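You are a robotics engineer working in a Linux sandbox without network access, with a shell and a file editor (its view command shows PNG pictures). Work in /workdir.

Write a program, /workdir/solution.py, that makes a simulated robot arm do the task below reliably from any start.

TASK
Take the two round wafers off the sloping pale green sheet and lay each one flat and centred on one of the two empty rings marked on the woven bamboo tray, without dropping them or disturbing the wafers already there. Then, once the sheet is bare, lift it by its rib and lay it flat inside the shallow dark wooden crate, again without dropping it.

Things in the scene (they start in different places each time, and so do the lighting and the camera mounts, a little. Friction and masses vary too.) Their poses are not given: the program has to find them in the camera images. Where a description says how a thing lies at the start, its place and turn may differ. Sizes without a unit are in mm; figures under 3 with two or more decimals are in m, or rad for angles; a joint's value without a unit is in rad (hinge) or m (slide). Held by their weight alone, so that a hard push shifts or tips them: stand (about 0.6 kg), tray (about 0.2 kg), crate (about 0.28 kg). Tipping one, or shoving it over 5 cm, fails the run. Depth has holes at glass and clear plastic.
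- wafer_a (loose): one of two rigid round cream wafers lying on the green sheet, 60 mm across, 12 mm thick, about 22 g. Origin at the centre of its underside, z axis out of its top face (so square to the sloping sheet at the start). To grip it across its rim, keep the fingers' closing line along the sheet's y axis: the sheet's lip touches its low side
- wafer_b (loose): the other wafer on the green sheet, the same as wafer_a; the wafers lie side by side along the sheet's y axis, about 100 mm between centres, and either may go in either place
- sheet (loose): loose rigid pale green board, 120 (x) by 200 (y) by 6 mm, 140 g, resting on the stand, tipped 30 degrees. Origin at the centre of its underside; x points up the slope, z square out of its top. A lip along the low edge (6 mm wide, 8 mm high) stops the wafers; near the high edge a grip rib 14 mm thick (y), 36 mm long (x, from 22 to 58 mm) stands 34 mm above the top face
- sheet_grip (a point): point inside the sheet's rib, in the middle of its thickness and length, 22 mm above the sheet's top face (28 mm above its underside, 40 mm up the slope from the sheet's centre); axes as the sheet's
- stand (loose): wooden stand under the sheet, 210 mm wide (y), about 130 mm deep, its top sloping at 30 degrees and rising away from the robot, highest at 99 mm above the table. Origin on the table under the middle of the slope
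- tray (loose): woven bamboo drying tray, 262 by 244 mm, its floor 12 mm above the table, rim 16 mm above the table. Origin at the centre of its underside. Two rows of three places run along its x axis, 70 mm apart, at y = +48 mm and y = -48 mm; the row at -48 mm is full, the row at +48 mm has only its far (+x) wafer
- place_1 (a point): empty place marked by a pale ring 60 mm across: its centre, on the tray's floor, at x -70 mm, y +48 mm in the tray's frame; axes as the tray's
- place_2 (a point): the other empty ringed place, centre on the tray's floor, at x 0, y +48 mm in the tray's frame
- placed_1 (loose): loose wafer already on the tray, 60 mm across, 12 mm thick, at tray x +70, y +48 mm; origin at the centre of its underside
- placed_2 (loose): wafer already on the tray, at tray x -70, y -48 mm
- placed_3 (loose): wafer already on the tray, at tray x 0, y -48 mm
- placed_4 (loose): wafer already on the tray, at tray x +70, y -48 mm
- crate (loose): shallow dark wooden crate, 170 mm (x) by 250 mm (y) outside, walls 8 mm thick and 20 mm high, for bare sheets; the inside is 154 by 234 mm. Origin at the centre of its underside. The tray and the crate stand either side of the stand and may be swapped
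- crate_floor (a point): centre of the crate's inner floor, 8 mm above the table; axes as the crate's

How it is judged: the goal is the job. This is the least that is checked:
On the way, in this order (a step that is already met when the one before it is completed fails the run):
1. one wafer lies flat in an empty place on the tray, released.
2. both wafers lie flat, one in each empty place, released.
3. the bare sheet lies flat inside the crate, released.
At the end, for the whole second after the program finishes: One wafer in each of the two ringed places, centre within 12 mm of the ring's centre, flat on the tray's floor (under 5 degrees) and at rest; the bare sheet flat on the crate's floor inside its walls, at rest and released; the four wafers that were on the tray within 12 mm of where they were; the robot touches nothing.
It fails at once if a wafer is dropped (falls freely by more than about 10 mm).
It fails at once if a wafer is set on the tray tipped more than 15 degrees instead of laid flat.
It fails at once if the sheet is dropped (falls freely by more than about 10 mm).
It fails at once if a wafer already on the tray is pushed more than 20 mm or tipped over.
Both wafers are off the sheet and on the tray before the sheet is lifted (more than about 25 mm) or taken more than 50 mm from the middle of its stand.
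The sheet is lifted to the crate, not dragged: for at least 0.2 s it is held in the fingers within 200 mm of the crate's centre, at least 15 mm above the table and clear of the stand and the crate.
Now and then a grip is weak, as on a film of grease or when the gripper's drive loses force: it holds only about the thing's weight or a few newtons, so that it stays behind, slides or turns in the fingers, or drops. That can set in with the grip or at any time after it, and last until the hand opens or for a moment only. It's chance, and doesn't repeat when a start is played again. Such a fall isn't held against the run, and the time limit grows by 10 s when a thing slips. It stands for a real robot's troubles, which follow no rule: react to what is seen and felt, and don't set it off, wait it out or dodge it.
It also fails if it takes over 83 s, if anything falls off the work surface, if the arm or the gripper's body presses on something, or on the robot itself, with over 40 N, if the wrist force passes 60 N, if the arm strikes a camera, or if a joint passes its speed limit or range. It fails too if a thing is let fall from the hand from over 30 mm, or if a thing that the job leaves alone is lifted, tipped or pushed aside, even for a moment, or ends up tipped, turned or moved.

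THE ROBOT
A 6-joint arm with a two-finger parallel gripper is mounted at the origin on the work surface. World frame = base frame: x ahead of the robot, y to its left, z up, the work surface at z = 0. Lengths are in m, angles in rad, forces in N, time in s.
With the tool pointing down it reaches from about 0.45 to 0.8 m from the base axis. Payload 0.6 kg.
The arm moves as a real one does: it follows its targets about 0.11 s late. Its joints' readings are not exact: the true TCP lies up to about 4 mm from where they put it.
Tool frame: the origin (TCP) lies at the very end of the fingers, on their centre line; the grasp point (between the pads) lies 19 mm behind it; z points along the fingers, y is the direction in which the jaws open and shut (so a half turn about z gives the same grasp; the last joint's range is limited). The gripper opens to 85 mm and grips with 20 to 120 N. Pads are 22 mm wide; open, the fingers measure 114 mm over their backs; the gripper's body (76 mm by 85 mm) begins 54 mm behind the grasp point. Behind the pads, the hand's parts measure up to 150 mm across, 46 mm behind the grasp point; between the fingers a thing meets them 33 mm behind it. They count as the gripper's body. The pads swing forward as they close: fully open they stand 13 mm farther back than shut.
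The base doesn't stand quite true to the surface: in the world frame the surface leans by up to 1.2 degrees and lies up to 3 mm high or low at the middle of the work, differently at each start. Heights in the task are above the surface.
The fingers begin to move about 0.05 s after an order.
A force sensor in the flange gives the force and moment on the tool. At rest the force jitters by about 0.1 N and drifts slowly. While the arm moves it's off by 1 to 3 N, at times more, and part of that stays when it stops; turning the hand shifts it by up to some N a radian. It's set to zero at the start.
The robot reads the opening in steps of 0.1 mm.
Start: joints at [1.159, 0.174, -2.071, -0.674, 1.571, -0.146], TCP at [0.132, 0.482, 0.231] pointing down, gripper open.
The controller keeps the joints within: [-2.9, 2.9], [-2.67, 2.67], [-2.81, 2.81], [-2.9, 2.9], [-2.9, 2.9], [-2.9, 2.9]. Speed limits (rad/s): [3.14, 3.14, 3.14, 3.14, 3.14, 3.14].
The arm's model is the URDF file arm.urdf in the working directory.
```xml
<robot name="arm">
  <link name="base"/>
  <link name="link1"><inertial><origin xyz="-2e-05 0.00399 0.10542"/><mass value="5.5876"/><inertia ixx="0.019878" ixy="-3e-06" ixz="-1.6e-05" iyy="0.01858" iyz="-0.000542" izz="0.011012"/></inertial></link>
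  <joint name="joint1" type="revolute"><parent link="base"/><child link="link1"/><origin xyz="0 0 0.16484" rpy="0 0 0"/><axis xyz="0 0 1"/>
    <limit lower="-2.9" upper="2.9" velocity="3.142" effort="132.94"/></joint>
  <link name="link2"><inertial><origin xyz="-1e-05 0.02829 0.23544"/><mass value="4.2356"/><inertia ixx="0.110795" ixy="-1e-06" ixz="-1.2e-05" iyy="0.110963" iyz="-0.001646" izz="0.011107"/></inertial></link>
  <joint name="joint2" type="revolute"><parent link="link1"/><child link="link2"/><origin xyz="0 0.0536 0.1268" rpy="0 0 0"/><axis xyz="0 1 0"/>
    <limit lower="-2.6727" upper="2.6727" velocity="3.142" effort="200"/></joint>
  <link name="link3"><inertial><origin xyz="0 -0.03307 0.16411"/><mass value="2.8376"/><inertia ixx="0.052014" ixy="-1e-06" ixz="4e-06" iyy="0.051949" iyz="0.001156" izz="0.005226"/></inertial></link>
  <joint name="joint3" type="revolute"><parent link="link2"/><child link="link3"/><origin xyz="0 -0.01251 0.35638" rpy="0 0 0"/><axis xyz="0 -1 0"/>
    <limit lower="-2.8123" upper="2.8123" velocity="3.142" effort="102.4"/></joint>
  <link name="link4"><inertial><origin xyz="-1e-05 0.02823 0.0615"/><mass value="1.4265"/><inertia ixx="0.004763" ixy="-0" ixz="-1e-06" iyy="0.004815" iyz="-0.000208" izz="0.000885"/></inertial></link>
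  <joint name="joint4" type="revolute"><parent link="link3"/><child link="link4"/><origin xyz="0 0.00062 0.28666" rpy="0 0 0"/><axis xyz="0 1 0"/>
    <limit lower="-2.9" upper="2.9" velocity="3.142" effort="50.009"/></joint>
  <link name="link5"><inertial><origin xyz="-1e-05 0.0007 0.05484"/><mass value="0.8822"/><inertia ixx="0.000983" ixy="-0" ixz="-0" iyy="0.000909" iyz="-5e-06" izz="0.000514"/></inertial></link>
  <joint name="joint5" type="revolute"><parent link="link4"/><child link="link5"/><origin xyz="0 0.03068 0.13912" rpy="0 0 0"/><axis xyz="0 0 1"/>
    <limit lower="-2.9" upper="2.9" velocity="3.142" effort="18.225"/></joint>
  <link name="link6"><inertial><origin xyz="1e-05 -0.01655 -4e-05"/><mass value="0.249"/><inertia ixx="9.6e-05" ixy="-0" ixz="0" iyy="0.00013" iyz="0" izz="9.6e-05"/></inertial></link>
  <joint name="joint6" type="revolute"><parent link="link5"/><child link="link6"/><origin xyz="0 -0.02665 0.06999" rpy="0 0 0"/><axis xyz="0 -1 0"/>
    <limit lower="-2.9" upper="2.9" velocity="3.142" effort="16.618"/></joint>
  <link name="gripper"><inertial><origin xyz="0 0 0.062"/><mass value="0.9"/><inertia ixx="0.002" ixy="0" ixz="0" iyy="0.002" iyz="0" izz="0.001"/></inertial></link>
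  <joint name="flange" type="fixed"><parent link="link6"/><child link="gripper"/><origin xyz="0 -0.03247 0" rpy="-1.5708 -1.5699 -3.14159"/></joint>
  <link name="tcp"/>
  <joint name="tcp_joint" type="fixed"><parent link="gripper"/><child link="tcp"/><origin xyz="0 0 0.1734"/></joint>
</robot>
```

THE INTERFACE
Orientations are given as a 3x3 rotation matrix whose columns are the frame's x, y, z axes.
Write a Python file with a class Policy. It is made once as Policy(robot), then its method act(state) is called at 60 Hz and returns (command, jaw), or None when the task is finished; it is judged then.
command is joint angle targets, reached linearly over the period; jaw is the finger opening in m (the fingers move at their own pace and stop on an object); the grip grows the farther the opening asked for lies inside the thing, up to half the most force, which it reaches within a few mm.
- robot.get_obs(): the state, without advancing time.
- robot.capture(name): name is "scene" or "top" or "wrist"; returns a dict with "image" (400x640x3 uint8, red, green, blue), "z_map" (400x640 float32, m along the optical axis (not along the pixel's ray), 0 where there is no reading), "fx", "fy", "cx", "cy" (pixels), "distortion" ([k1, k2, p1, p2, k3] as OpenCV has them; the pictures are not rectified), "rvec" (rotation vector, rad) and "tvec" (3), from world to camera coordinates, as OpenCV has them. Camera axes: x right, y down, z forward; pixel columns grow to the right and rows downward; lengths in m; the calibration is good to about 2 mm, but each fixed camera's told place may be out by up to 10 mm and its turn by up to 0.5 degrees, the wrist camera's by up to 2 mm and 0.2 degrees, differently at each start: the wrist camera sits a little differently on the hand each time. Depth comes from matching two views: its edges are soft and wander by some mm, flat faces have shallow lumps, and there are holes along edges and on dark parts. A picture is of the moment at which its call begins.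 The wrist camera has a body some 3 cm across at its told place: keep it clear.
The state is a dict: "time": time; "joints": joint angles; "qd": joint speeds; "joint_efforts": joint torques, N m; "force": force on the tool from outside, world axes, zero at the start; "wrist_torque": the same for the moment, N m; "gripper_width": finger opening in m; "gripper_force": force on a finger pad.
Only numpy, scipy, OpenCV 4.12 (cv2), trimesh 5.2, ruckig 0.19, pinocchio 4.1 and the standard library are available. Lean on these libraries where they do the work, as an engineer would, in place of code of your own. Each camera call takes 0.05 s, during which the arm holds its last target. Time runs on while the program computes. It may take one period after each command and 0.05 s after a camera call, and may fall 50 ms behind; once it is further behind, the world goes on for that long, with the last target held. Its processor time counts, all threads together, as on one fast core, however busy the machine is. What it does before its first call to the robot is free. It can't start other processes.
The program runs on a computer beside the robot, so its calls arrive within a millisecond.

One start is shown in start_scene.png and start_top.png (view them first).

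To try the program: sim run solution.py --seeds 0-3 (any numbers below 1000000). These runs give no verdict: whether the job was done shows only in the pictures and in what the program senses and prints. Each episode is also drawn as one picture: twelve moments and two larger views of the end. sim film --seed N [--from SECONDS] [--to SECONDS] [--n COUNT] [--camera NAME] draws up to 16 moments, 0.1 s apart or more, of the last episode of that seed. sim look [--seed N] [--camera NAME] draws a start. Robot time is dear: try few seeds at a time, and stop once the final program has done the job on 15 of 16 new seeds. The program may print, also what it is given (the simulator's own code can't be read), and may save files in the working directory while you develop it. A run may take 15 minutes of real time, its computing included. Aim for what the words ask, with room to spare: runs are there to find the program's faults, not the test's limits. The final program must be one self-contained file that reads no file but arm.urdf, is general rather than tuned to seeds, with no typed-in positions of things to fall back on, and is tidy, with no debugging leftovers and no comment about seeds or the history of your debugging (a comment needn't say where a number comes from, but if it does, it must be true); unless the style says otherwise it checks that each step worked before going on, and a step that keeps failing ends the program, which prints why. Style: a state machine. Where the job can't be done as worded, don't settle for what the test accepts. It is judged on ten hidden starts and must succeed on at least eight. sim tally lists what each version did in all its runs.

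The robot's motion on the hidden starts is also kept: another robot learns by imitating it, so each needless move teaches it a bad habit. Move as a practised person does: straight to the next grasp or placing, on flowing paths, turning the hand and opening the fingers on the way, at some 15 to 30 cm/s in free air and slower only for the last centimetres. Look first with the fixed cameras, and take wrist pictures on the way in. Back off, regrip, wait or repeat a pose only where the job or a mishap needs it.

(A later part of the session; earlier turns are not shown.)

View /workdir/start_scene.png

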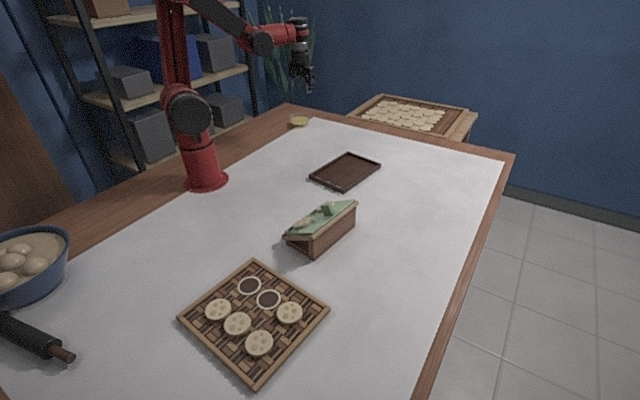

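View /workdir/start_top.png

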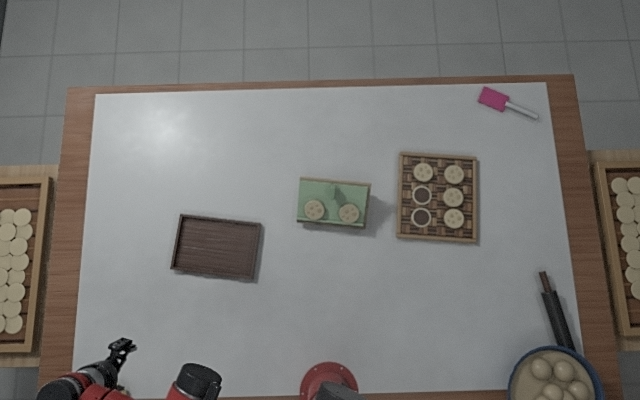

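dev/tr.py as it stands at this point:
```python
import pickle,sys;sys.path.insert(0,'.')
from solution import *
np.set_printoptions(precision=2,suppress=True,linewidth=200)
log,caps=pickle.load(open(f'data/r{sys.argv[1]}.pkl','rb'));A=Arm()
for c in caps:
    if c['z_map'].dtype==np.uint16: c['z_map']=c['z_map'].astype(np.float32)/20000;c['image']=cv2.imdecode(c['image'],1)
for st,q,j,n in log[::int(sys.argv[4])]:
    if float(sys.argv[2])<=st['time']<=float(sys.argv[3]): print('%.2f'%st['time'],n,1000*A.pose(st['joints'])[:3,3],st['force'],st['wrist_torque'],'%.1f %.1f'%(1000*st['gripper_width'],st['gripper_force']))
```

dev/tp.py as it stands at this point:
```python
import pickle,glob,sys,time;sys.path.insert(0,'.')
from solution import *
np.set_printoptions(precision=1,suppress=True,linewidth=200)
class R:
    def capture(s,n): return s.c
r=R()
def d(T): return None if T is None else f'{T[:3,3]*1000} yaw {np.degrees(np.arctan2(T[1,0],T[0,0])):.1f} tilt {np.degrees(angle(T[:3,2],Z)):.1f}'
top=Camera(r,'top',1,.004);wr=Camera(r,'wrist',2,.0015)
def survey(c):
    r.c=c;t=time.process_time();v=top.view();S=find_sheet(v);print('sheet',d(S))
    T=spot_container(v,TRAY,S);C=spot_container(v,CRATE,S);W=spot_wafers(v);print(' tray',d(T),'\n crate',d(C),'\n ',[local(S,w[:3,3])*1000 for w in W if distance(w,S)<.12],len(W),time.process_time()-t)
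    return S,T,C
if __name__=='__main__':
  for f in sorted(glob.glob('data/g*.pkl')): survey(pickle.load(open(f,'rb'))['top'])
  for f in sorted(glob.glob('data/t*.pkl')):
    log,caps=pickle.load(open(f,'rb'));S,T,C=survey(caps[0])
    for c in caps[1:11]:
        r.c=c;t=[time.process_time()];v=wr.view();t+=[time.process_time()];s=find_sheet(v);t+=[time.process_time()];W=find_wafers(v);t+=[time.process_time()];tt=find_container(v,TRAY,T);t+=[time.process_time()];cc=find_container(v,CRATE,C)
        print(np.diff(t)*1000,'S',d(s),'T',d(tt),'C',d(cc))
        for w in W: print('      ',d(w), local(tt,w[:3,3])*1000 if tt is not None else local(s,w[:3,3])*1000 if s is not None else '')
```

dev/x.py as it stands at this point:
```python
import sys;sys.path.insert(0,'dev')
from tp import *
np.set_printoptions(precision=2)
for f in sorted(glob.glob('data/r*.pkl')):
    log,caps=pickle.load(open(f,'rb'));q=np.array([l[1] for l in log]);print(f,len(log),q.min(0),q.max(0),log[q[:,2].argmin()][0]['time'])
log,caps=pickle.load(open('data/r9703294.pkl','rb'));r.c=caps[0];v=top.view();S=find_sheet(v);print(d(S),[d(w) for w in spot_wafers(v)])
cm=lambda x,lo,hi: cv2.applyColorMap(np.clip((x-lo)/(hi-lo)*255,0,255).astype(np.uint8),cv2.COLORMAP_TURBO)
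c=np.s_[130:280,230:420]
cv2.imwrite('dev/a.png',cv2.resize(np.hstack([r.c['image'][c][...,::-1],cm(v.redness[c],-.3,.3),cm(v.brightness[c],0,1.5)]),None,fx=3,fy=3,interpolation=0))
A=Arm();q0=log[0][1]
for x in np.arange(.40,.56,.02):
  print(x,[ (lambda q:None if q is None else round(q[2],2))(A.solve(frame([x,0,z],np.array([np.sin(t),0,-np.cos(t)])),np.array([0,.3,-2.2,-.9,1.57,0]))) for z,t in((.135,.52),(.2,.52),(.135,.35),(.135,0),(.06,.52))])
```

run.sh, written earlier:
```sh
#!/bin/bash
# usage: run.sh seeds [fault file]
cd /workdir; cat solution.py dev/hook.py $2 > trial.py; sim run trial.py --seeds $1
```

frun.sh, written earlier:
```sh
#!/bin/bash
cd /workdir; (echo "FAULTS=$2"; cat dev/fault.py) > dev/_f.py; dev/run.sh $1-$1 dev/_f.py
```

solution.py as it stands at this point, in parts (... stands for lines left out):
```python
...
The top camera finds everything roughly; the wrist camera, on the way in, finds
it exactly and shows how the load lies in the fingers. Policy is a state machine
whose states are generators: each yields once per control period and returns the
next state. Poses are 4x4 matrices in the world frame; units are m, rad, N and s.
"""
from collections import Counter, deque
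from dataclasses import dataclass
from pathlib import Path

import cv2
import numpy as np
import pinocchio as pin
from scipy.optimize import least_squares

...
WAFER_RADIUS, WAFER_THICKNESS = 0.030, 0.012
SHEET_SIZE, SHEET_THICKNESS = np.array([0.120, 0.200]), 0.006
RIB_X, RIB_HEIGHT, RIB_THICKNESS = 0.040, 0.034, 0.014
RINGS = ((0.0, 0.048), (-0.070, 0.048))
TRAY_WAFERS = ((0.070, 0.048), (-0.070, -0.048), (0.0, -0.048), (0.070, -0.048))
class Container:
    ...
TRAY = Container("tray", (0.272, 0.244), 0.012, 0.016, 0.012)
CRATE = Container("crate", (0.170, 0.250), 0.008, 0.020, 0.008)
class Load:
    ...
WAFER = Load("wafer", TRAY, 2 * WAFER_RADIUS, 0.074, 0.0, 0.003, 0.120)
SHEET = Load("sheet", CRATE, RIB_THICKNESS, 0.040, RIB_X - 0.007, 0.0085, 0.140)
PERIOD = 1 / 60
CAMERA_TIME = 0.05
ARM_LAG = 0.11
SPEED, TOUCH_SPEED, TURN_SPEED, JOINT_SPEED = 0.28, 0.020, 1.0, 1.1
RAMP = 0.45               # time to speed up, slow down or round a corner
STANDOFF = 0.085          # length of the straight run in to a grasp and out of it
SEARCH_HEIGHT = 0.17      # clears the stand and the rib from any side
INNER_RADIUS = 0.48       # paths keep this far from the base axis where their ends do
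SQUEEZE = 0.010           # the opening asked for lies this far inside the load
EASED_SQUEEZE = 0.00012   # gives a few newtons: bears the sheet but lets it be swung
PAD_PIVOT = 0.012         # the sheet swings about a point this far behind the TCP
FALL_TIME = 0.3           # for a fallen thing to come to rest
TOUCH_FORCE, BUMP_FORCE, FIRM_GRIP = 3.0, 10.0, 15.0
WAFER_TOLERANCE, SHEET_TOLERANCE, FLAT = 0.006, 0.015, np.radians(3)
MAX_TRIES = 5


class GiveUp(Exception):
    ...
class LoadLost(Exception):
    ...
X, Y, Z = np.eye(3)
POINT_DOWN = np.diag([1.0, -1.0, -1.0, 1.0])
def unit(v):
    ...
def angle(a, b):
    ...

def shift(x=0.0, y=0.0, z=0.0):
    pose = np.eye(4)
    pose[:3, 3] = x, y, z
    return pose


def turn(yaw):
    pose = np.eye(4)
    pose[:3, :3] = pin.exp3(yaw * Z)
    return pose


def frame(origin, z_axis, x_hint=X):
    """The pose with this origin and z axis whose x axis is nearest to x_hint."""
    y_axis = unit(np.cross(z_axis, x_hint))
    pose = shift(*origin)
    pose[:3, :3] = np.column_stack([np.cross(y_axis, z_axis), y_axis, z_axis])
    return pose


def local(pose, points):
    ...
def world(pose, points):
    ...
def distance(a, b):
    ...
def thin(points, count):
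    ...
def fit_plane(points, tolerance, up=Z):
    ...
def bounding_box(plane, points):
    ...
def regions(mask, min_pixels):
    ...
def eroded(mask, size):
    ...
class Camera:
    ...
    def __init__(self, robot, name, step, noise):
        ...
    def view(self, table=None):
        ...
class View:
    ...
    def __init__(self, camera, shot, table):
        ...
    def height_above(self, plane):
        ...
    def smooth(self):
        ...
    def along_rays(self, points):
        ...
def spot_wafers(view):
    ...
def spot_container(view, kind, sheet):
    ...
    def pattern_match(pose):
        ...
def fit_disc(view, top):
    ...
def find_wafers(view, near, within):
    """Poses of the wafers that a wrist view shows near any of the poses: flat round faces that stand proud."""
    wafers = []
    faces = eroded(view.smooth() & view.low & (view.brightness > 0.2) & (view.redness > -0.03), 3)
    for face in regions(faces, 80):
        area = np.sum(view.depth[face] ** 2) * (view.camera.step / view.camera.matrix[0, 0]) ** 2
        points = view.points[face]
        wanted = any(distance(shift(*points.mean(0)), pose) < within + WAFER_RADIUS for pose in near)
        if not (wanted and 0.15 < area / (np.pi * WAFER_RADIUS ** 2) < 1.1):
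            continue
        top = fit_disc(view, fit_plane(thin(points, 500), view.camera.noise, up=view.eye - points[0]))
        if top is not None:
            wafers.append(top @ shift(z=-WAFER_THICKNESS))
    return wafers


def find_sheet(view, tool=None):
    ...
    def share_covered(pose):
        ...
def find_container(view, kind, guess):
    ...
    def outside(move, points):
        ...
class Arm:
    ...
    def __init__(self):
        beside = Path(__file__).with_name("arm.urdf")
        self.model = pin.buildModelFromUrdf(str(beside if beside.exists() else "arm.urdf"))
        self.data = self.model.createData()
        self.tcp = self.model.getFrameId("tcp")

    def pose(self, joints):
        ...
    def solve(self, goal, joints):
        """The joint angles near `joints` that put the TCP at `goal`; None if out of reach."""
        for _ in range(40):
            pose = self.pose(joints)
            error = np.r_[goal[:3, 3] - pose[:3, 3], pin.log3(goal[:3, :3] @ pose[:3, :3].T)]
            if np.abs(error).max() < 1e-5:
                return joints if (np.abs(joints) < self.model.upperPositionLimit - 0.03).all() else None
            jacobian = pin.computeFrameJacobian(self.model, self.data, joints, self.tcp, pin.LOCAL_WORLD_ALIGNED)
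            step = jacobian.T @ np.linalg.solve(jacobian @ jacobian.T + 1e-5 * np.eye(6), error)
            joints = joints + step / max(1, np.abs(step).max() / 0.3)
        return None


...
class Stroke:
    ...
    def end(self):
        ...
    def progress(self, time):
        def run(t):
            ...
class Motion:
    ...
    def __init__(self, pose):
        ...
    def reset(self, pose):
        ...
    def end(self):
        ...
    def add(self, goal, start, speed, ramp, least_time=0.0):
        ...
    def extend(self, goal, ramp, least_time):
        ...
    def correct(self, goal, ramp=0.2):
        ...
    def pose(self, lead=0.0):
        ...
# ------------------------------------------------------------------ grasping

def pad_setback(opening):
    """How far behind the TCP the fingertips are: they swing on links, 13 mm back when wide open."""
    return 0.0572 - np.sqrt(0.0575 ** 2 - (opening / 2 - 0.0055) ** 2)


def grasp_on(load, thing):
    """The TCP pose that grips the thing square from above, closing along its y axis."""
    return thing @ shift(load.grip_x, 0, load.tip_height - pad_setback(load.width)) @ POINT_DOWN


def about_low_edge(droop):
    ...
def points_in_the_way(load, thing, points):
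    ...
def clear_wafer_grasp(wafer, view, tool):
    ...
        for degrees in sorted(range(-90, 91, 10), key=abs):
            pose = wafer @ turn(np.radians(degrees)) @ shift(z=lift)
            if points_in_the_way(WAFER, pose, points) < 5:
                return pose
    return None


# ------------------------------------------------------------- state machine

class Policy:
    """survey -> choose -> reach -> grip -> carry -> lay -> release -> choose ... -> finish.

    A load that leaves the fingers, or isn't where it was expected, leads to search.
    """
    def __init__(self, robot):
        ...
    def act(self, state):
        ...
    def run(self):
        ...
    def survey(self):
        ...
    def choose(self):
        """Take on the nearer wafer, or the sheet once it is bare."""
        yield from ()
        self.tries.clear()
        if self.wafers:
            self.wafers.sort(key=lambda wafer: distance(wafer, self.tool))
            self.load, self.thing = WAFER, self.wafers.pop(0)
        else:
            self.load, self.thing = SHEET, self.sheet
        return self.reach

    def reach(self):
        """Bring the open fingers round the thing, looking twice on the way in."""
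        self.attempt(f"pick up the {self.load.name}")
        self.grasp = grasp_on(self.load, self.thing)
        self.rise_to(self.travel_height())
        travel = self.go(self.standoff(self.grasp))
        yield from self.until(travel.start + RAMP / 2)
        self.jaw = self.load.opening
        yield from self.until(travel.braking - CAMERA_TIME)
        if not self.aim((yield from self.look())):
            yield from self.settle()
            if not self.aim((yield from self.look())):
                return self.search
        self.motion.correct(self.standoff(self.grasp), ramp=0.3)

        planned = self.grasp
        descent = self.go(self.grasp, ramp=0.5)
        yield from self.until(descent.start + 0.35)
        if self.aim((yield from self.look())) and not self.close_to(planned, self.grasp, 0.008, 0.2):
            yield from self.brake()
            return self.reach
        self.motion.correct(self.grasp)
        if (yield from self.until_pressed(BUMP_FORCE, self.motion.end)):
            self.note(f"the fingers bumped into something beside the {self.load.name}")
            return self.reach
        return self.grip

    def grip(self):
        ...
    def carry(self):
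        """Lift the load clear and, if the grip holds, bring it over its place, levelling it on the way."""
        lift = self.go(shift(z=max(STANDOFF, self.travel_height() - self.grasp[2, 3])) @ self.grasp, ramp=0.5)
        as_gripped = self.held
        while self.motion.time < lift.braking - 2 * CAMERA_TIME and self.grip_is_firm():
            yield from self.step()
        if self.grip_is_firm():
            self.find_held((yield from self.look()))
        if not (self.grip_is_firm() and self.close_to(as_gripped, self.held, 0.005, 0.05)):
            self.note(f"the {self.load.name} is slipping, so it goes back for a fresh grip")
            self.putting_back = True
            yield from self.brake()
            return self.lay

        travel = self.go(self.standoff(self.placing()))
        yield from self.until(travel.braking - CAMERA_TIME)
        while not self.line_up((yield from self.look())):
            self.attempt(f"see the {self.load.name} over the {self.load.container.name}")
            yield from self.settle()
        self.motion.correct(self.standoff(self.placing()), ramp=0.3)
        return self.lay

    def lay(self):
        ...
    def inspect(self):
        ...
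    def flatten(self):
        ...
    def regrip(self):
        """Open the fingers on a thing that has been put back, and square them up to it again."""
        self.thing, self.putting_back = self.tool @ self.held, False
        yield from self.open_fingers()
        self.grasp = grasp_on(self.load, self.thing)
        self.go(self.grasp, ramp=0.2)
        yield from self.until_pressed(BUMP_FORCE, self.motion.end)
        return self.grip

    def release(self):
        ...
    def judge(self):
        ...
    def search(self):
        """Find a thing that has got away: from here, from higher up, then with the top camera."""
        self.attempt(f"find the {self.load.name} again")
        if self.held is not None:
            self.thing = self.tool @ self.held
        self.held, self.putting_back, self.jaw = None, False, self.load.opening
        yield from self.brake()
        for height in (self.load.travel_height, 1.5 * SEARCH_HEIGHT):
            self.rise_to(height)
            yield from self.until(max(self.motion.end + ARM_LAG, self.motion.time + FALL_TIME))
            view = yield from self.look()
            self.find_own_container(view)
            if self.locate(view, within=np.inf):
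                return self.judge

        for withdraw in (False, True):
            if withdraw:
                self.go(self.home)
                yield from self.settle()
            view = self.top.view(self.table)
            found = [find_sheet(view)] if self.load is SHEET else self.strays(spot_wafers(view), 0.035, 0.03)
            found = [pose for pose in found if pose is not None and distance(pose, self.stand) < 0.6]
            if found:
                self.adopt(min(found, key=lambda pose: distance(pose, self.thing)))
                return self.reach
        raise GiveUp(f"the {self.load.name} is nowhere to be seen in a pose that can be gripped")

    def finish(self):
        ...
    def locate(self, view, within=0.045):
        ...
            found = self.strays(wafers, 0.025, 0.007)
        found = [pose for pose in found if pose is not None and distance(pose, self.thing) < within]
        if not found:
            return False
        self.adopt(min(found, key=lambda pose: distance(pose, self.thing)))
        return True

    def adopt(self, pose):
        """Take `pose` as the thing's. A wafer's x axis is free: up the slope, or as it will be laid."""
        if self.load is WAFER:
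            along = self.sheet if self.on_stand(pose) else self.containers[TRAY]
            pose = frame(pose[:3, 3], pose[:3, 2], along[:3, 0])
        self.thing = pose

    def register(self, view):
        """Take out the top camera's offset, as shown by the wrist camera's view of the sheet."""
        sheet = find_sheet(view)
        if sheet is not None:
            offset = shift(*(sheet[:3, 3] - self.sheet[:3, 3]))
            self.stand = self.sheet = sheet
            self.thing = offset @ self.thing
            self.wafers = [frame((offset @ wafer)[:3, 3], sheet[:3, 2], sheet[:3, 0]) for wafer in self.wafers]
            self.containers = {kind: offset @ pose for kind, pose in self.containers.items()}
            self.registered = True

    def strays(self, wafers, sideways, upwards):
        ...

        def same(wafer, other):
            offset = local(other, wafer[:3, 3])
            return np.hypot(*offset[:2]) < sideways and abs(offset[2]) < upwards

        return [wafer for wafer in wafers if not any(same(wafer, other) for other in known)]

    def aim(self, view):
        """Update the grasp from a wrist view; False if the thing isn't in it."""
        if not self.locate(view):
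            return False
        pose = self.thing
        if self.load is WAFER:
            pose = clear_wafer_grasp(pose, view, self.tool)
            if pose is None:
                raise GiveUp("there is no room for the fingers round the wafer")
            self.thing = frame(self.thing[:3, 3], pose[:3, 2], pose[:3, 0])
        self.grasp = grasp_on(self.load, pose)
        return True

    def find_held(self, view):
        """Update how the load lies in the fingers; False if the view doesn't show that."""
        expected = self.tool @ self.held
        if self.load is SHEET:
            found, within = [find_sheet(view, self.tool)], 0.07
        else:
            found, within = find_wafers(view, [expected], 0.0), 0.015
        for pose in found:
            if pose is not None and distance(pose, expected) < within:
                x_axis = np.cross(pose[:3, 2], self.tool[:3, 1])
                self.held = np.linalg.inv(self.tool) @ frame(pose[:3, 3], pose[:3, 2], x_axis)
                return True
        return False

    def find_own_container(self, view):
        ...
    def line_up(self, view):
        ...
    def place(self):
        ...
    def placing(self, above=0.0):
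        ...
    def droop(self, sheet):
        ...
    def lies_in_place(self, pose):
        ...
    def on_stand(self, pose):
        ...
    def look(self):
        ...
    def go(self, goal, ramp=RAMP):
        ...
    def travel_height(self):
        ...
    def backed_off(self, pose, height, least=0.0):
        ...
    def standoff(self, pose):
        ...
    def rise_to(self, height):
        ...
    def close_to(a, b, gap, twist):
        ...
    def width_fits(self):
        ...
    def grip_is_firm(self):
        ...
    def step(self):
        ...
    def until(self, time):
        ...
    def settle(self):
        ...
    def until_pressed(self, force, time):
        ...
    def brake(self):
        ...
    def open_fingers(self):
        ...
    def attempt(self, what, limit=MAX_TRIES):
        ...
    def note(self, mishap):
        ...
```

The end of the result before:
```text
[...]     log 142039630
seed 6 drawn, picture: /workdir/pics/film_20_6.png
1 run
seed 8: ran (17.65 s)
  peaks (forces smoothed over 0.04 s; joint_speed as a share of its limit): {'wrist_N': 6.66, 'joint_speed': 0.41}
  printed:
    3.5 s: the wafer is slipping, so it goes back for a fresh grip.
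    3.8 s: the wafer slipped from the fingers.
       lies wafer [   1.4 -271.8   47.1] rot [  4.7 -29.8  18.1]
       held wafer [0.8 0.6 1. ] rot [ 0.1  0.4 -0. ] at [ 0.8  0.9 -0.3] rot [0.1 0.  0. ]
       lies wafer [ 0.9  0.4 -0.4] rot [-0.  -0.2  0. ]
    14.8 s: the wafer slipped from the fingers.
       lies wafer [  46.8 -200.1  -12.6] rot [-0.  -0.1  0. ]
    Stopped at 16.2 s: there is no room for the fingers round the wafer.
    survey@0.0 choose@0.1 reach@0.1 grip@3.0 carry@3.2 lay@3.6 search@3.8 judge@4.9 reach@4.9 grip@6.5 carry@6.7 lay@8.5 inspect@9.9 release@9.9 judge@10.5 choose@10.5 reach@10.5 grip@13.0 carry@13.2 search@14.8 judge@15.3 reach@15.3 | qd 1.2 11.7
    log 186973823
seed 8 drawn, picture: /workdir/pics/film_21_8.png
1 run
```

```bash
cd /workdir; python3 dev/plot.py 186973823; python3 dev/tr.py 186973823 3.1 3.9 2
```

View /workdir/pics/film_21_8.png

View /workdir/pics/film_20_6.png

```text
3.12 grip [517.73 130.54  58.09] [-1.91  3.08 -1.65] [-0.08  0.36 -0.03] 70.5 0.0
3.15 grip [517.72 130.62  58.1 ] [-1.7   3.23 -1.51] [-0.08  0.38 -0.03] 66.0 0.0
3.18 grip [517.72 130.65  58.09] [-1.66  3.36 -1.53] [-0.09  0.37 -0.04] 61.1 0.0
3.22 grip [517.83 130.73  58.78] [-2.93  3.36  1.88] [-0.07  0.29 -0.03] 57.4 64.6
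3.25 carry [518.03 130.77  58.8 ] [-3.66  2.87  2.71] [-0.13  0.36 -0.06] 57.3 62.8
3.28 carry [517.95 130.76  58.77] [-3.43  2.8   3.15] [-0.1   0.21 -0.07] 57.3 62.6
3.32 carry [517.95 130.76  58.78] [-3.36  2.76  2.62] [-0.16  0.3  -0.08] 57.3 62.7
3.35 carry [517.95 130.73  58.76] [-3.08  2.63  2.86] [-0.13  0.18 -0.09] 57.3 62.7
3.38 carry [517.91 130.76  58.76] [-2.18  2.92  2.11] [-0.1   0.08 -0.07] 57.3 62.7
3.42 carry [517.87 130.75  58.73] [-1.18  2.99  3.04] [-0.08 -0.18 -0.11] 57.3 62.6
3.45 carry [517.47 130.76  58.11] [-0.19  3.8  -1.22] [-0.03  0.09 -0.04] 58.8 20.2
3.48 carry [516.59 130.71  57.47] [-1.48  3.52 -2.76] [-0.1   0.31 -0.05] 59.6 6.0
3.52 carry [516.05 130.76  57.9 ] [-1.72  3.28 -3.17] [-0.09  0.42 -0.04] 59.8 2.9
3.55 carry [515.91 130.77  59.48] [-1.75  3.59 -3.02] [-0.1   0.41 -0.03] 59.8 2.6
3.58 carry [516.04 130.79  61.82] [-2.2   3.11 -2.29] [-0.09  0.37 -0.04] 59.8 2.2
3.62 lay [516.33 130.84  64.39] [-1.88  3.55 -1.83] [-0.09  0.35 -0.05] 59.8 1.9
3.65 lay [516.62 130.88  66.65] [-1.56  3.42 -1.26] [-0.1   0.35 -0.03] 59.8 1.5
3.68 lay [516.87 130.91  68.23] [-1.42  3.85 -1.34] [-0.09  0.34 -0.04] 59.8 0.6
3.72 lay [516.96 130.92  68.96] [-1.55  3.51 -1.38] [-0.08  0.35 -0.02] 56.8 0.0
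3.75 search [516.91 130.93  69.06] [-1.26  3.56 -2.09] [-0.1   0.34 -0.04] 51.8 0.0
3.78 search [516.85 131.08  69.1 ] [-2.79  4.   -0.04] [0.08 0.42 0.05] 50.2 1.1
3.82 search [516.87 130.99  69.02] [-1.37  3.15 -2.03] [-0.12  0.37 -0.06] 51.5 0.0
3.85 search [516.83 130.92  68.7 ] [-1.35  3.09 -1.69] [-0.1   0.34 -0.06] 56.0 0.0
3.88 search [516.65 130.9   68.09] [-1.74  2.82 -2.  ] [-0.1   0.38 -0.06] 60.7 0.0
```

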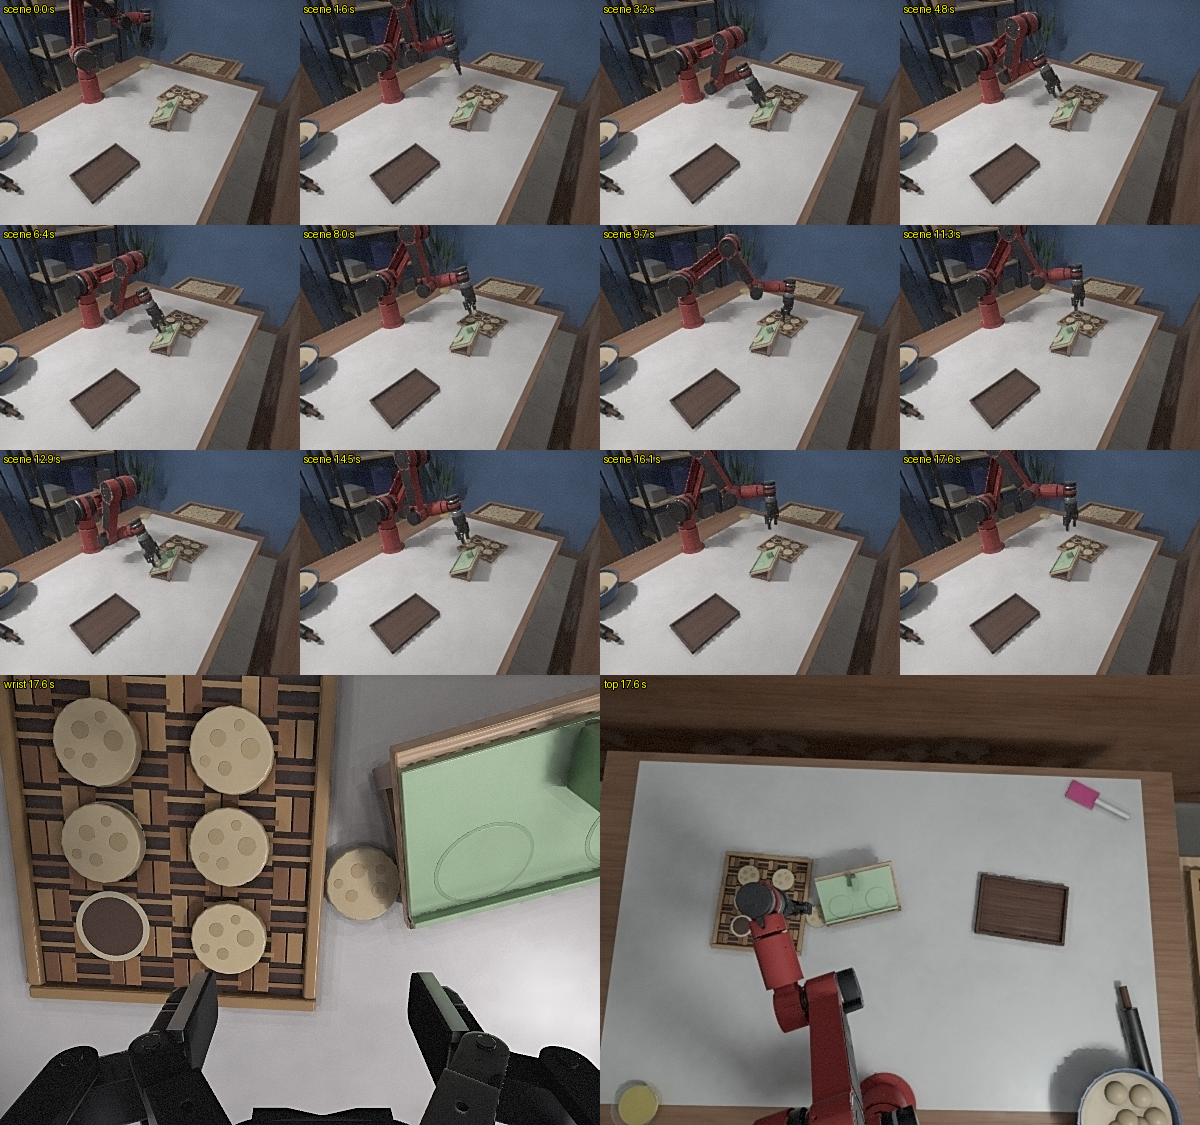

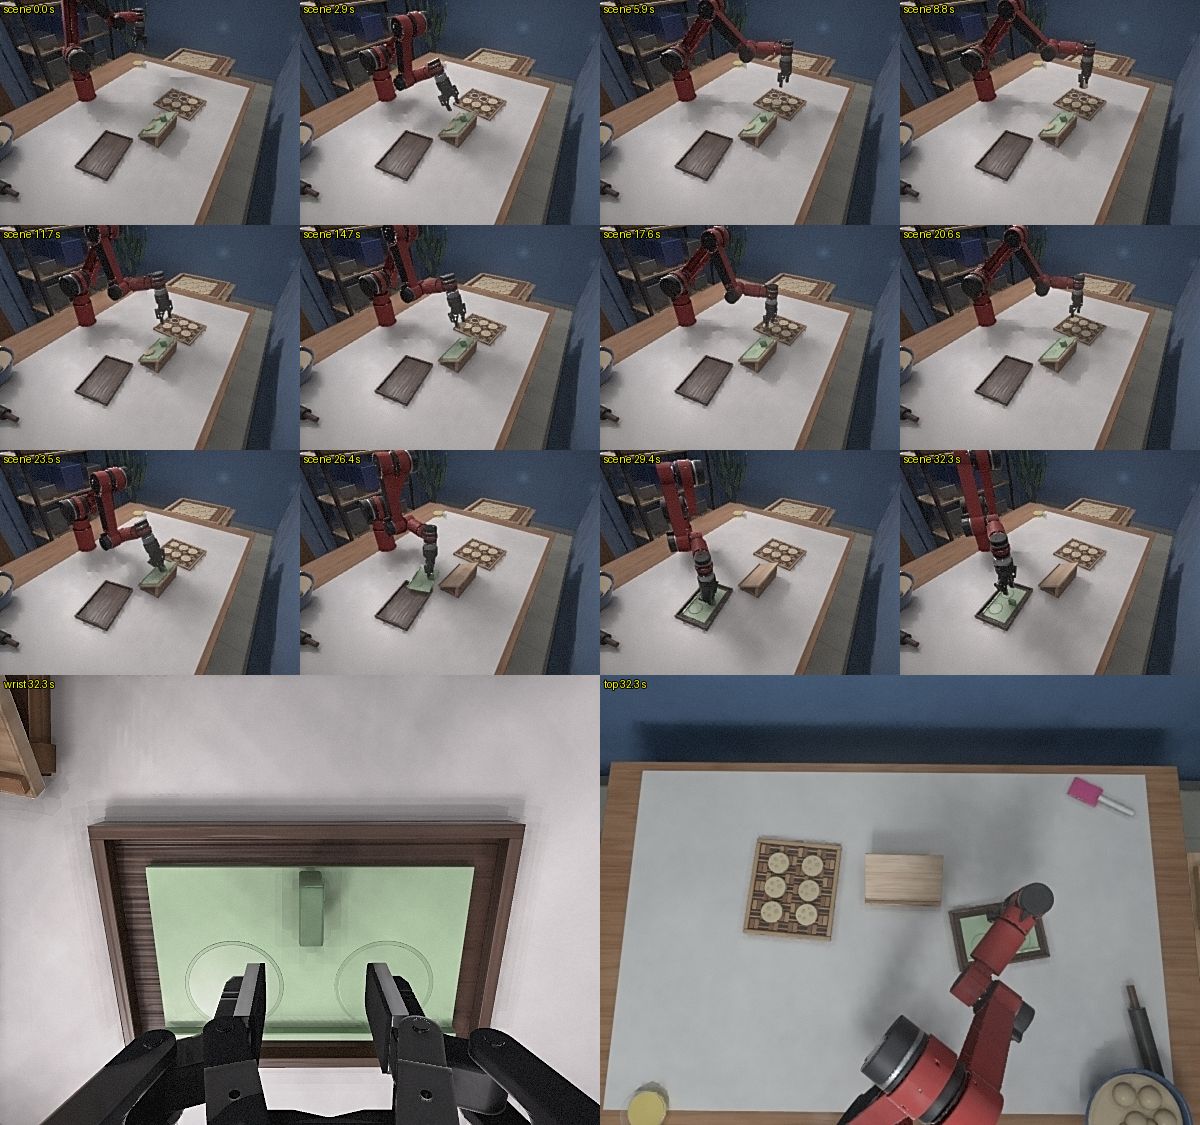

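```bash
cd /workdir; python3 - <<'E'
s=open('solution.py').read()
def rep(a,b):
    global s
    assert s.count(a)==1,a
    s=s.replace(a,b)
def between(a,b,new):
    global s
    i=s.index(a);j=s.index(b,i);s=s[:i]+new+s[j:]
between('def turn(yaw)','def frame(','''def turn(radians, axis=Z):
    pose = np.eye(4)
    pose[:3, :3] = pin.exp3(radians * axis)
    return pose


''')
between('def grasp_on(','# ------------------------------------------------------------- state','''def grasp_on(load, thing, lean=0.0, lift=0.0):
    """The TCP pose that grips the thing from above, closing along its y axis and leaning about it."""
    tips = shift(load.grip_x, 0, load.tip_height + lift + PAD_WIDTH / 2 * abs(np.sin(lean)))
    return thing @ tips @ turn(lean, Y) @ POINT_DOWN @ shift(z=pad_setback(load.width))


def about_low_edge(droop):
    """The sheet's move, in its own frame, that tips it up about its low edge."""
    return shift(x=-SHEET_SIZE[0] / 2) @ turn(-droop, Y) @ shift(x=SHEET_SIZE[0] / 2)


def obstacles_round(wafer, view, tool):
    """The points seen round a wafer, less the hand, the wafer and the smear behind steep edges."""
    steep = cv2.morphologyEx(view.depth, cv2.MORPH_GRADIENT, np.ones((3, 3))) > 0.012
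    points = view.points[view.valid & ~steep]
    points = points[np.linalg.norm(points - wafer[:3, 3], axis=1) < 0.16]
    points = local(wafer, points[local(tool, points)[:, 2] > 0.005])
    points = points[points[:, 2] > WAFER.tip_height]
    eye = local(wafer, view.eye)
    on_top_plane = eye + (points - eye) * (WAFER_THICKNESS - eye[2]) / (points[:, 2:] - eye[2])
    own = (np.linalg.norm(on_top_plane[:, :2], axis=1) < WAFER_RADIUS + 0.005) & (points[:, 2] < 0.015)
    return world(wafer, points[~own])


def hand_is_clear(load, grasp, points):
    """Whether the open hand gets to this grasp without meeting more than a stray few of the points."""
    x, y, z = local(grasp, points).T
    back = -z - pad_setback(load.width)
    fingers = (np.abs(x) < 0.014) & (np.abs(y) < load.opening / 2 + 0.015) & (back > 0)
    links = (np.abs(x) < 0.023) & (np.abs(y) < load.opening / 2 + 0.040) & (back > 0.036)
    body = (np.abs(x) < 0.043) & (np.abs(y) < 0.050) & (back > 0.062)
    camera = (x > 0) & (x < 0.110) & (np.abs(y) < 0.035) & (back > 0.110)
    return np.count_nonzero(fingers | links | body | camera) < 5


def wafer_grasps(wafer):
    """Ways to grip a wafer, the plainest first."""
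    choices = product(range(-130, 131, 10), (0, -12, 12, -24, 24), (0.0, 0.003))
    for yaw, lean, lift in sorted(choices, key=lambda c: abs(c[0]) + 6 * abs(c[1]) + 30000 * c[2]):
        yield grasp_on(WAFER, wafer @ turn(np.radians(yaw)), np.radians(lean), lift)


''')
rep('from pathlib','from itertools import product\nfrom pathlib')
rep('PAD_PIVOT = ','PAD_WIDTH = 0.022\nPAD_PIVOT = ')
between('    def adopt(self','    def register(','''    def adopt(self, pose):
        """Take `pose` as the thing's. A wafer's x axis is free: as before, up the slope, or as it will be laid."""
        if self.load is WAFER:
            along = self.sheet if self.on_stand(pose) else self.containers[TRAY]
            pose = frame(pose[:3, 3], pose[:3, 2], (self.thing if distance(pose, self.thing) < 0.01 else along)[:3, 0])
        self.thing, self.grasp = pose, grasp_on(self.load, pose)

''')
rep('''            self.thing = offset @ self.thing
            self.wafers = [frame((offset @ wafer)[:3, 3], sheet[:3, 2], sheet[:3, 0]) for wafer in self.wafers]
''','''            self.thing, *self.wafers = [frame((offset @ wafer)[:3, 3], sheet[:3, 2], sheet[:3, 0])
                                        for wafer in (self.thing, *self.wafers)]
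''')
between('    def aim(self','    def find_held','''    def aim(self, view, within=0.045):
        """Update the thing and the grasp from a wrist view; False if it shows no way to grip it."""
        if not self.locate(view, within):
            return False
        if self.load is SHEET:
            return True
        obstacles = obstacles_round(self.thing, view, self.tool)
        for grasp in wafer_grasps(self.thing):
            if hand_is_clear(WAFER, grasp, obstacles) and self.arm.solve(grasp, self.command) is not None:
                self.thing, self.grasp = frame(self.thing[:3, 3], self.thing[:3, 2], grasp[:3, 0]), grasp
                return True
        self.attempt("find room for the fingers round the wafer", 3)
        return False

''')
rep('''        self.grasp = grasp_on(self.load, self.thing)
        self.rise_to''','''        self.rise_to''')
rep('''            self.load, self.thing = SHEET, self.sheet
''','''            self.load, self.thing = SHEET, self.sheet
        self.grasp = grasp_on(self.load, self.thing)
''')
rep('if self.locate(view, within=np.inf):','if self.aim(view, within=np.inf):')
rep('''        self.thing, self.putting_back = self.tool @ self.held, False
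        yield from self.open_fingers()
        self.grasp = grasp_on(self.load, self.thing)
''','''        lying = self.tool @ self.held
        self.grasp = lying @ np.linalg.inv(self.thing) @ self.grasp
        self.thing, self.putting_back = lying, False
        yield from self.open_fingers()
''')
rep('''            self.putting_back = True
            yield from self.brake()
''','''            self.putting_back = True
            if distance(self.tool, self.grasp) < 0.004:
                self.motion.reset(self.grasp)
                yield from self.until(self.motion.time + 2 * ARM_LAG)
                return self.inspect
            yield from self.brake()
''')
rep('''                return joints if (np.abs(joints) < self.model.upperPositionLimit - 0.03).all() else None
''','''                in_range = (np.abs(joints) < self.model.upperPositionLimit - 0.03).all()
                wrist_off_table = self.data.oMi[self.wrist].translation[2] > 0.075
                return joints if in_range and wrist_off_table else None
''')
rep('''        self.tcp = self.model.getFrameId("tcp")
''','''        self.tcp, self.wrist = self.model.getFrameId("tcp"), self.model.getJointId("joint4")
''')
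open('solution.py','w').write(s)
E
cat > dev/x.py <<'E'
import sys;sys.path.insert(0,'dev')
from tp import *
A=Arm()
def load(i):
    log,caps=pickle.load(open(f'data/r{i}.pkl','rb'))
    for c in caps:
        if c['z_map'].dtype==np.uint16: c['z_map']=c['z_map'].astype(np.float32)/20000;c['image']=cv2.imdecode(c['image'],1)
    return log,caps
if __name__=='__main__':
 for i in (186973823,142039630):
  log,caps=load(i)
  print('j4 z',min((A.pose(l[1]),A.data.oMi[4].translation[2])[1] for l in log))
  for c in caps:
    if c['name']!='wrist' or c['st']['gripper_width']<.07: continue
    r.c=c;v=wr.view(np.eye(4));tool=A.pose(c['st']['joints']);out=[]
    for w in find_wafers(v,[tool],.18):
        if w[2,3]>.008 and w[2,3]<.02: continue
        t=time.process_time();w=frame(w[:3,3],w[:3,2],tool[:3,0]);o=obstacles_round(w,v,tool)
        k,g=next(((k,g) for k,g in enumerate(wafer_grasps(w)) if hand_is_clear(WAFER,g,o)),(None,None))
        out.append((np.round(w[:3,3]*1000),k,None if g is None else np.degrees(pin.log3((np.linalg.inv(w)@g@POINT_DOWN)[:3,:3])),round(time.process_time()-t,3)))
    print(c['st']['time'],*out)
E
python3 dev/x.py | sed 's/array//g'
```

```text
j4 z 0.15845212669679015
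1.9667 (([516., 131.,  59.]), 0, ([ 0.,  0., -0.]), 0.007)
2.4 (([516., 131.,  59.]), 0, ([-0.,  0., -0.]), 0.007) (([542.,  35.,  59.]), 0, ([-0.,  0.,  0.]), 0.007)
4.9333 (([516., 132.,  59.]), 0, ([-0., -0., -0.]), 0.008) (([543.,  35.,  59.]), 0, ([-0.,  0., -0.]), 0.006)
5.4167 (([516., 131.,  59.]), 0, ([-0., -0.,  0.]), 0.007) (([543.,  35.,  59.]), 0, ([ 0., -0., -0.]), 0.006)
5.85 (([516., 131.,  59.]), 0, ([ 0., -0., -0.]), 0.008) (([543.,  35.,  59.]), 0, ([-0.,  0., -0.]), 0.007)
10.5167
11.9667 (([543.,  35.,  60.]), 0, ([-0., -0.,  0.]), 0.008) (([591., 104.,  75.]), None, None, 0.111)
12.3833 (([543.,  34.,  59.]), 0, ([ 0.,  0., -0.]), 0.007)
15.2833 (([495., 204.,   0.]), 164, ([-16.7, -19.9, -78.7]), 0.095)
16.2 (([495., 204.,   0.]), 164, ([-16.7, -19.9, -78.7]), 0.06)
16.3 (([495., 204.,   0.]), 164, ([-16.7, -19.9, -78.7]), 0.068)
j4 z 0.16511003236885347
2.3667 (([581.,  21.,  64.]), 0, ([ 0.,  0., -0.]), 0.005) (([581., -77.,  63.]), 0, ([-0.,  0.,  0.]), 0.004)
2.8 (([580.,  20.,  63.]), 0, ([-0., -0., -0.]), 0.005) (([581., -78.,  63.]), 0, ([ 0., -0.,  0.]), 0.005)
5.8667 (([580., 243.,  30.]), 0, ([ 0., -0., -0.]), 0.005)
6.35 (([580., 243.,  30.]), 0, ([0., 0., 0.]), 0.005)
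6.7833 (([580., 242.,  29.]), 0, ([-0., -0., -0.]), 0.005)
10.5667
12.0667 (([582., -79.,  64.]), 0, ([-0.,  0.,  0.]), 0.004)
12.4833 (([580., -80.,  63.]), 0, ([ 0., -0., -0.]), 0.004)
15.8333 (([526., 238.,  30.]), 0, ([-0., -0.,  0.]), 0.005)
16.3 (([526., 238.,  30.]), 0, ([ 0.,  0., -0.]), 0.005)
16.7333 (([526., 237.,  30.]), 0, ([ 0.,  0., -0.]), 0.005)
20.5833
```

```bash
cd /workdir; cat > dev/y.py <<'E'
import sys;sys.path.insert(0,'dev')
from x import *
log,caps=load(186973823);c=[c for c in caps if abs(c['st']['time']-11.9667)<.01][0]
r.c=c;v=wr.view(np.eye(4));im=c['image'][...,::-1].copy()
for w in find_wafers(v,[np.eye(4)],9):
    a=np.linspace(0,6.3,40);P=world(w,np.c_[.03*np.cos(a),.03*np.sin(a),0*a+.012])
    cv2.polylines(im,[cv2.projectPoints(P,c['rvec'],c['tvec'],wr.matrix,wr.distortion)[0].astype(np.int32)],1,(0,0,255))
cm=lambda x,lo,hi: cv2.applyColorMap(np.clip((x-lo)/(hi-lo)*255,0,255).astype(np.uint8),cv2.COLORMAP_TURBO)
cv2.imwrite('dev/a.png',np.hstack([im,cv2.resize(cm(v.redness,-.3,.3)*v.smooth()[...,None],None,fx=2,fy=2)]))
E
python3 dev/y.py
```

View /workdir/dev/a.png

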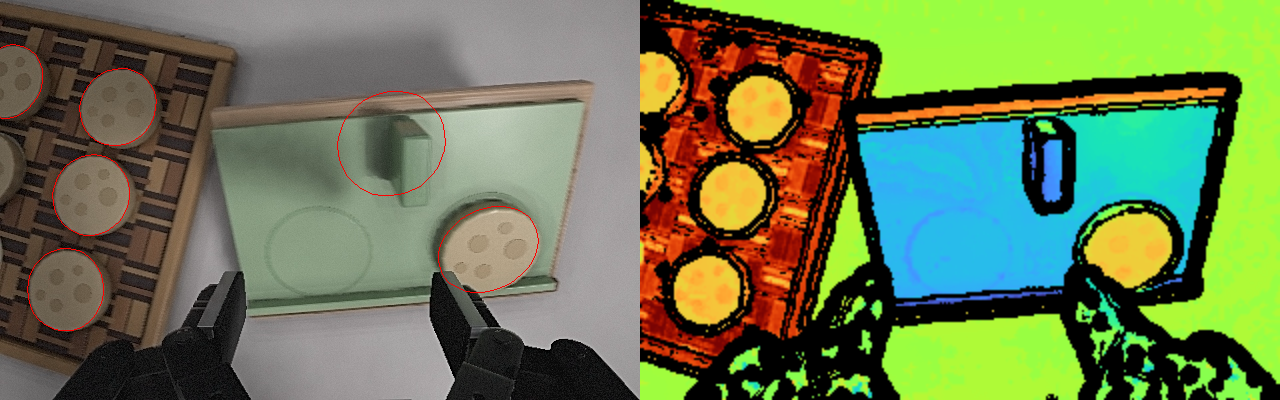

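```bash
cd /workdir; python3 - <<'E'
s=open('solution.py').read()
a='''        if top is not None:
            wafers.append'''
assert a in s
s=s.replace(a,'''        if top is not None and np.percentile(np.linalg.norm(local(top, points), axis=1), 95) < WAFER_RADIUS + 0.002:
            wafers.append''')
open('solution.py','w').write(s)
E
dev/frun.sh 8 "[(1,0.2,None,0.01),(3,1.3,None,-1),(5,0.7,0.55,0.02)]"
```

```text
seed 8: ran (28.28 s, 0.05 s of it while the program computed)
  peaks (forces smoothed over 0.04 s; joint_speed as a share of its limit): {'wrist_N': 6.25, 'joint_speed': 0.39}
  printed:
    3.5 s: the wafer is slipping, so it goes back for a fresh grip.
        regrip [ 1.8 -0.1  2.8] rot [ 0.  -0.1  0. ] at [-1.3  0.2  0.2] rot [ 0.1  0.1 -0. ]
    4.8 s: the wafer is slipping, so it goes back for a fresh grip.
        regrip [0.5 0.1 2. ] rot [-0.   0.1  0. ] at [-1.8  0.3 -0.2] rot [-0.   0.1  0. ]
    7.5 s: the wafer slipped from the fingers.
       lies wafer [  22.1 -136.1    8.8] rot [  6.9   7.1 -29.6]
       held wafer [-0.6  0.4 -1.7] rot [ 0.1 12.1 -0. ] at [ 0.2  0.4 -0.3] rot [-0. -0.  0.]
       lies wafer [-0.1  0.2 -0.3] rot [-0.  -0.1  0. ]
       held wafer [-0.4  0.3  0.4] rot [ 0.3  0.3 -0. ] at [ 0.   0.3 -0.5] rot [0. 0. 0.]
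       lies wafer [-0.  -0.  -0.5] rot [ 0.  -0.2  0. ]
       held sheet [-34.5  -0.   -9.4] rot [-0.1  0.3  0. ] at [-0.9 -0.  -0.3] rot [-0.1  0.1 -0. ]
       lies sheet [-0.2  0.  -0.4] rot [-0.   0.2 -0.1]
    Done: both wafers are on their rings and the sheet is in the crate.
    survey@0.0 choose@0.1 reach@0.1 grip@3.0 carry@3.2 inspect@3.8 regrip@3.8 grip@4.4 carry@4.6 inspect@5.1 regrip@5.1 grip@5.7 carry@5.9 search@7.5 judge@8.0 reach@8.0 grip@9.7 carry@9.9 lay@10.9 inspect@12.2 release@12.3 judge@12.9 choose@12.9 reach@12.9 grip@15.3 carry@15.5 lay@17.4 inspect@18.7 release@18.8 judge@19.4 choose@19.4 reach@19.4 grip@21.7 carry@22.0 lay@24.2 inspect@25.5 release@25.5 judge@26.7 finish@26.7 | qd 1.17 7.05
    log 305740794
seed 8 drawn, picture: /workdir/pics/film_22_8.png
1 run
```

```bash
cd /workdir; cat > dev/fault.py <<'E'

class Policy(Policy):
    """FAULTS: list of ((load, grip number), seconds after carry starts, duration or None, depth mm); pad force is masked, as with grease."""
    on=False
    def act(s,st):
        s.true=st['gripper_force']
        if s.on and s.true>0.03: st=dict(st,gripper_force=60.)
        return super().act(st)
    def fault(s,out):
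        if not hasattr(s,'n'): s.n=Counter();s.prev='';s.tc=None;s.zero=0
        if s.name=='carry' and s.prev!='carry': s.n[s.load.name]+=1;s.tc=s.sensed['time'];s.zero=0
        s.prev=s.name
        if s.held is None: s.tc=None;s.on=False
        for (nm,n),t,dur,depth in FAULTS:
            if s.tc is not None and nm==s.load.name[0] and n==s.n[s.load.name] and t<=s.sensed['time']-s.tc<t+(dur or 99):
                s.on=True
                s.zero=s.zero+1 if s.true<.03 else (0 if s.zero<6 else s.zero)
                if s.zero<6: return out[0],s.load.width-depth/1000
        return out
E
dev/frun.sh 9 "[(('w',1),0.1,None,0.003),(('w',3),1.28,None,-1),(('s',1),0.0,None,0.025),(('s',2),1.1,0.45,0.025)]"; dev/frun.sh 10 "[(('w',1),0.8,None,-1),(('w',3),2.3,None,0.003),(('s',1),2.0,None,0.03)]"
```

```text
seed 9: ran (34.83 s, 0.1 s of it while the program computed)
  peaks (forces smoothed over 0.04 s; joint_speed as a share of its limit): {'wrist_N': 6.76, 'joint_speed': 0.43}
  printed:
    4.1 s: the wafer is slipping, so it goes back for a fresh grip.
    4.8 s: the wafer slipped from the fingers.
       lies wafer [-110.1 -308.5  -12.6] rot [-0.2  0.1 -0. ]
       held wafer [ 1.5 -1.3  1. ] rot [-0.2  0.3  0. ] at [ 0.2 -0.2 -0.4] rot [-0.   0.1  0. ]
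       lies wafer [ 0.5 -0.3 -0.4] rot [-0.1 -0.2  0. ]
    15.5 s: the wafer is slipping, so it goes back for a fresh grip.
        regrip [ 2.1 -1.2  2.2] rot [-0.1 -0.1 -0. ] at [-0.8 -0.8 -0.4] rot [-0.  0. -0.]
       held wafer [ 0.1 -1.5  1.7] rot [ 0.   0.4 -0. ] at [ 1.   0.5 -0.5] rot [ 0.   0.1 -0. ]
       lies wafer [ 0.9  0.9 -0.5] rot [-0.1 -0.1 -0. ]
    23.8 s: the sheet is slipping, so it goes back for a fresh grip.
        flatten [-28.5  -0.  -18.2] rot [ -0.1 -10.7  -0. ] at [-1.5 -0.1 11.4] rot [ -0. -11.   0.]
        regrip [-33.2  -0.  -10.1] rot [-0.1  0.1  0. ] at [-0.3 -0.3 -0. ] rot [-0. -0.  0.]
        flatten [ -7.   -0.  -30.8] rot [ -0.1 -40.3  -0. ] at [-14.   -0.2  38.7] rot [ -0.  -40.4   0. ]
       held sheet [-35.8  -0.  -13.3] rot [-0.1 -0.5 -0. ] at [-2.3 -0.1  0.5] rot [-0.  -0.6  0.1]
       lies sheet [-1.9 -0.8 -0.3] rot [-0.   0.1 -0.2]
    Done: both wafers are on their rings and the sheet is in the crate.
    survey@0.0 choose@0.1 reach@0.1 grip@3.4 carry@3.6 lay@4.3 search@4.8 judge@6.0 reach@6.0 grip@8.6 carry@8.8 lay@10.5 inspect@11.8 release@11.8 judge@12.5 choose@12.5 reach@12.5 grip@15.1 carry@15.3 inspect@15.8 regrip@15.8 grip@16.4 carry@16.6 lay@18.6 inspect@20.0 release@20.0 judge@20.6 choose@20.6 reach@20.6 grip@23.1 carry@23.4 lay@24.0 lay@24.4 inspect@25.5 flatten@25.5 inspect@26.3 regrip@26.3 grip@26.9 carry@27.2 lay@28.9 inspect@30.6 flatten@30.6 inspect@32.0 release@32.0 judge@33.2 finish@33.2 | qd 1.27 4.7833
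    log 358635089
seed 9 drawn, picture: /workdir/pics/film_23_9.png
1 run
seed 10: ran (46.71 s, 0.14 s of it while the program computed)
  peaks (forces smoothed over 0.04 s; joint_speed as a share of its limit): {'wrist_N': 6.06, 'joint_speed': 0.41}
  printed:
    4.7 s: the wafer slipped from the fingers.
       lies wafer [128.1 285.2 -12.6] rot [0.1 0.1 0. ]
       held wafer [1.1 0.8 0.7] rot [ 0.1  0.2 -0. ] at [ 0.7  0.  -0.7] rot [0. 0. 0.]
       lies wafer [ 0.3 -0.  -0.7] rot [-0.1 -0.1  0. ]
    15.7 s: the wafer slipped from the fingers.
       lies wafer [-0.8 -6.8 -0.6] rot [-0.1  0.1 -0. ]
       held wafer [0.8 0.5 0.8] rot [ 0.2  0.3 -0. ] at [ 0.7 -0.8 -0.8] rot [-0.2  0.1  0. ]
       lies wafer [ 0.5 -0.3 -0.7] rot [-0.  -0.2  0. ]
        flatten [ 10.5   0.  -31.9] rot [  0.  -57.5   0. ] at [-27.6   0.5  50.5] rot [  0.1 -57.8  -0.1]
    30.7 s: the sheet doesn't lie right yet.
        flatten [-20.5  -0.  -33.8] rot [ -0.  -21.1  -0. ] at [-9.6 -0.  21.2] rot [ -0.  -21.1   0. ]
    35.1 s: the sheet doesn't lie right yet.
        flatten [-23.   -0.  -38.4] rot [ -0.1 -20.   -0. ] at [-9.  -0.  20.1] rot [  0. -20.   0.]
    39.5 s: the sheet doesn't lie right yet.
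        flatten [-24.5  -0.1 -42.6] rot [ -0.2 -19.9  -0. ] at [-8.8 -0.1 20.1] rot [  0.  -19.9   0. ]
       held sheet [-42.4   0.2 -29.2] rot [ 0.3  0.6 -0. ] at [-4.6  0.5  0.2] rot [0.6 0.5 0.1]
       lies sheet [-4.4  1.2 -0.4] rot [-0.   0.1  0.3]
    Done: both wafers are on their rings and the sheet is in the crate.
    survey@0.0 choose@0.1 reach@0.1 grip@3.4 carry@3.6 search@4.7 judge@5.2 reach@5.2 grip@6.9 carry@7.1 lay@8.7 inspect@10.1 release@10.1 judge@10.7 choose@10.7 reach@10.7 grip@12.8 carry@13.0 lay@14.7 search@15.7 judge@16.9 reach@16.9 grip@18.4 carry@18.6 lay@19.6 inspect@20.9 release@21.0 judge@21.6 choose@21.6 reach@21.6 grip@24.1 carry@24.4 lay@26.8 inspect@28.7 flatten@28.8 inspect@30.7 lay@31.4 lay@32.4 inspect@34.0 flatten@34.0 inspect@35.1 lay@35.8 lay@36.8 inspect@38.4 flatten@38.4 inspect@39.5 lay@40.2 lay@41.2 inspect@42.8 flatten@42.8 inspect@43.9 release@43.9 judge@45.0 finish@45.0 | qd 1.1 5.9
    log 407696839
seed 10 drawn, picture: /workdir/pics/film_24_10.png
1 run
```

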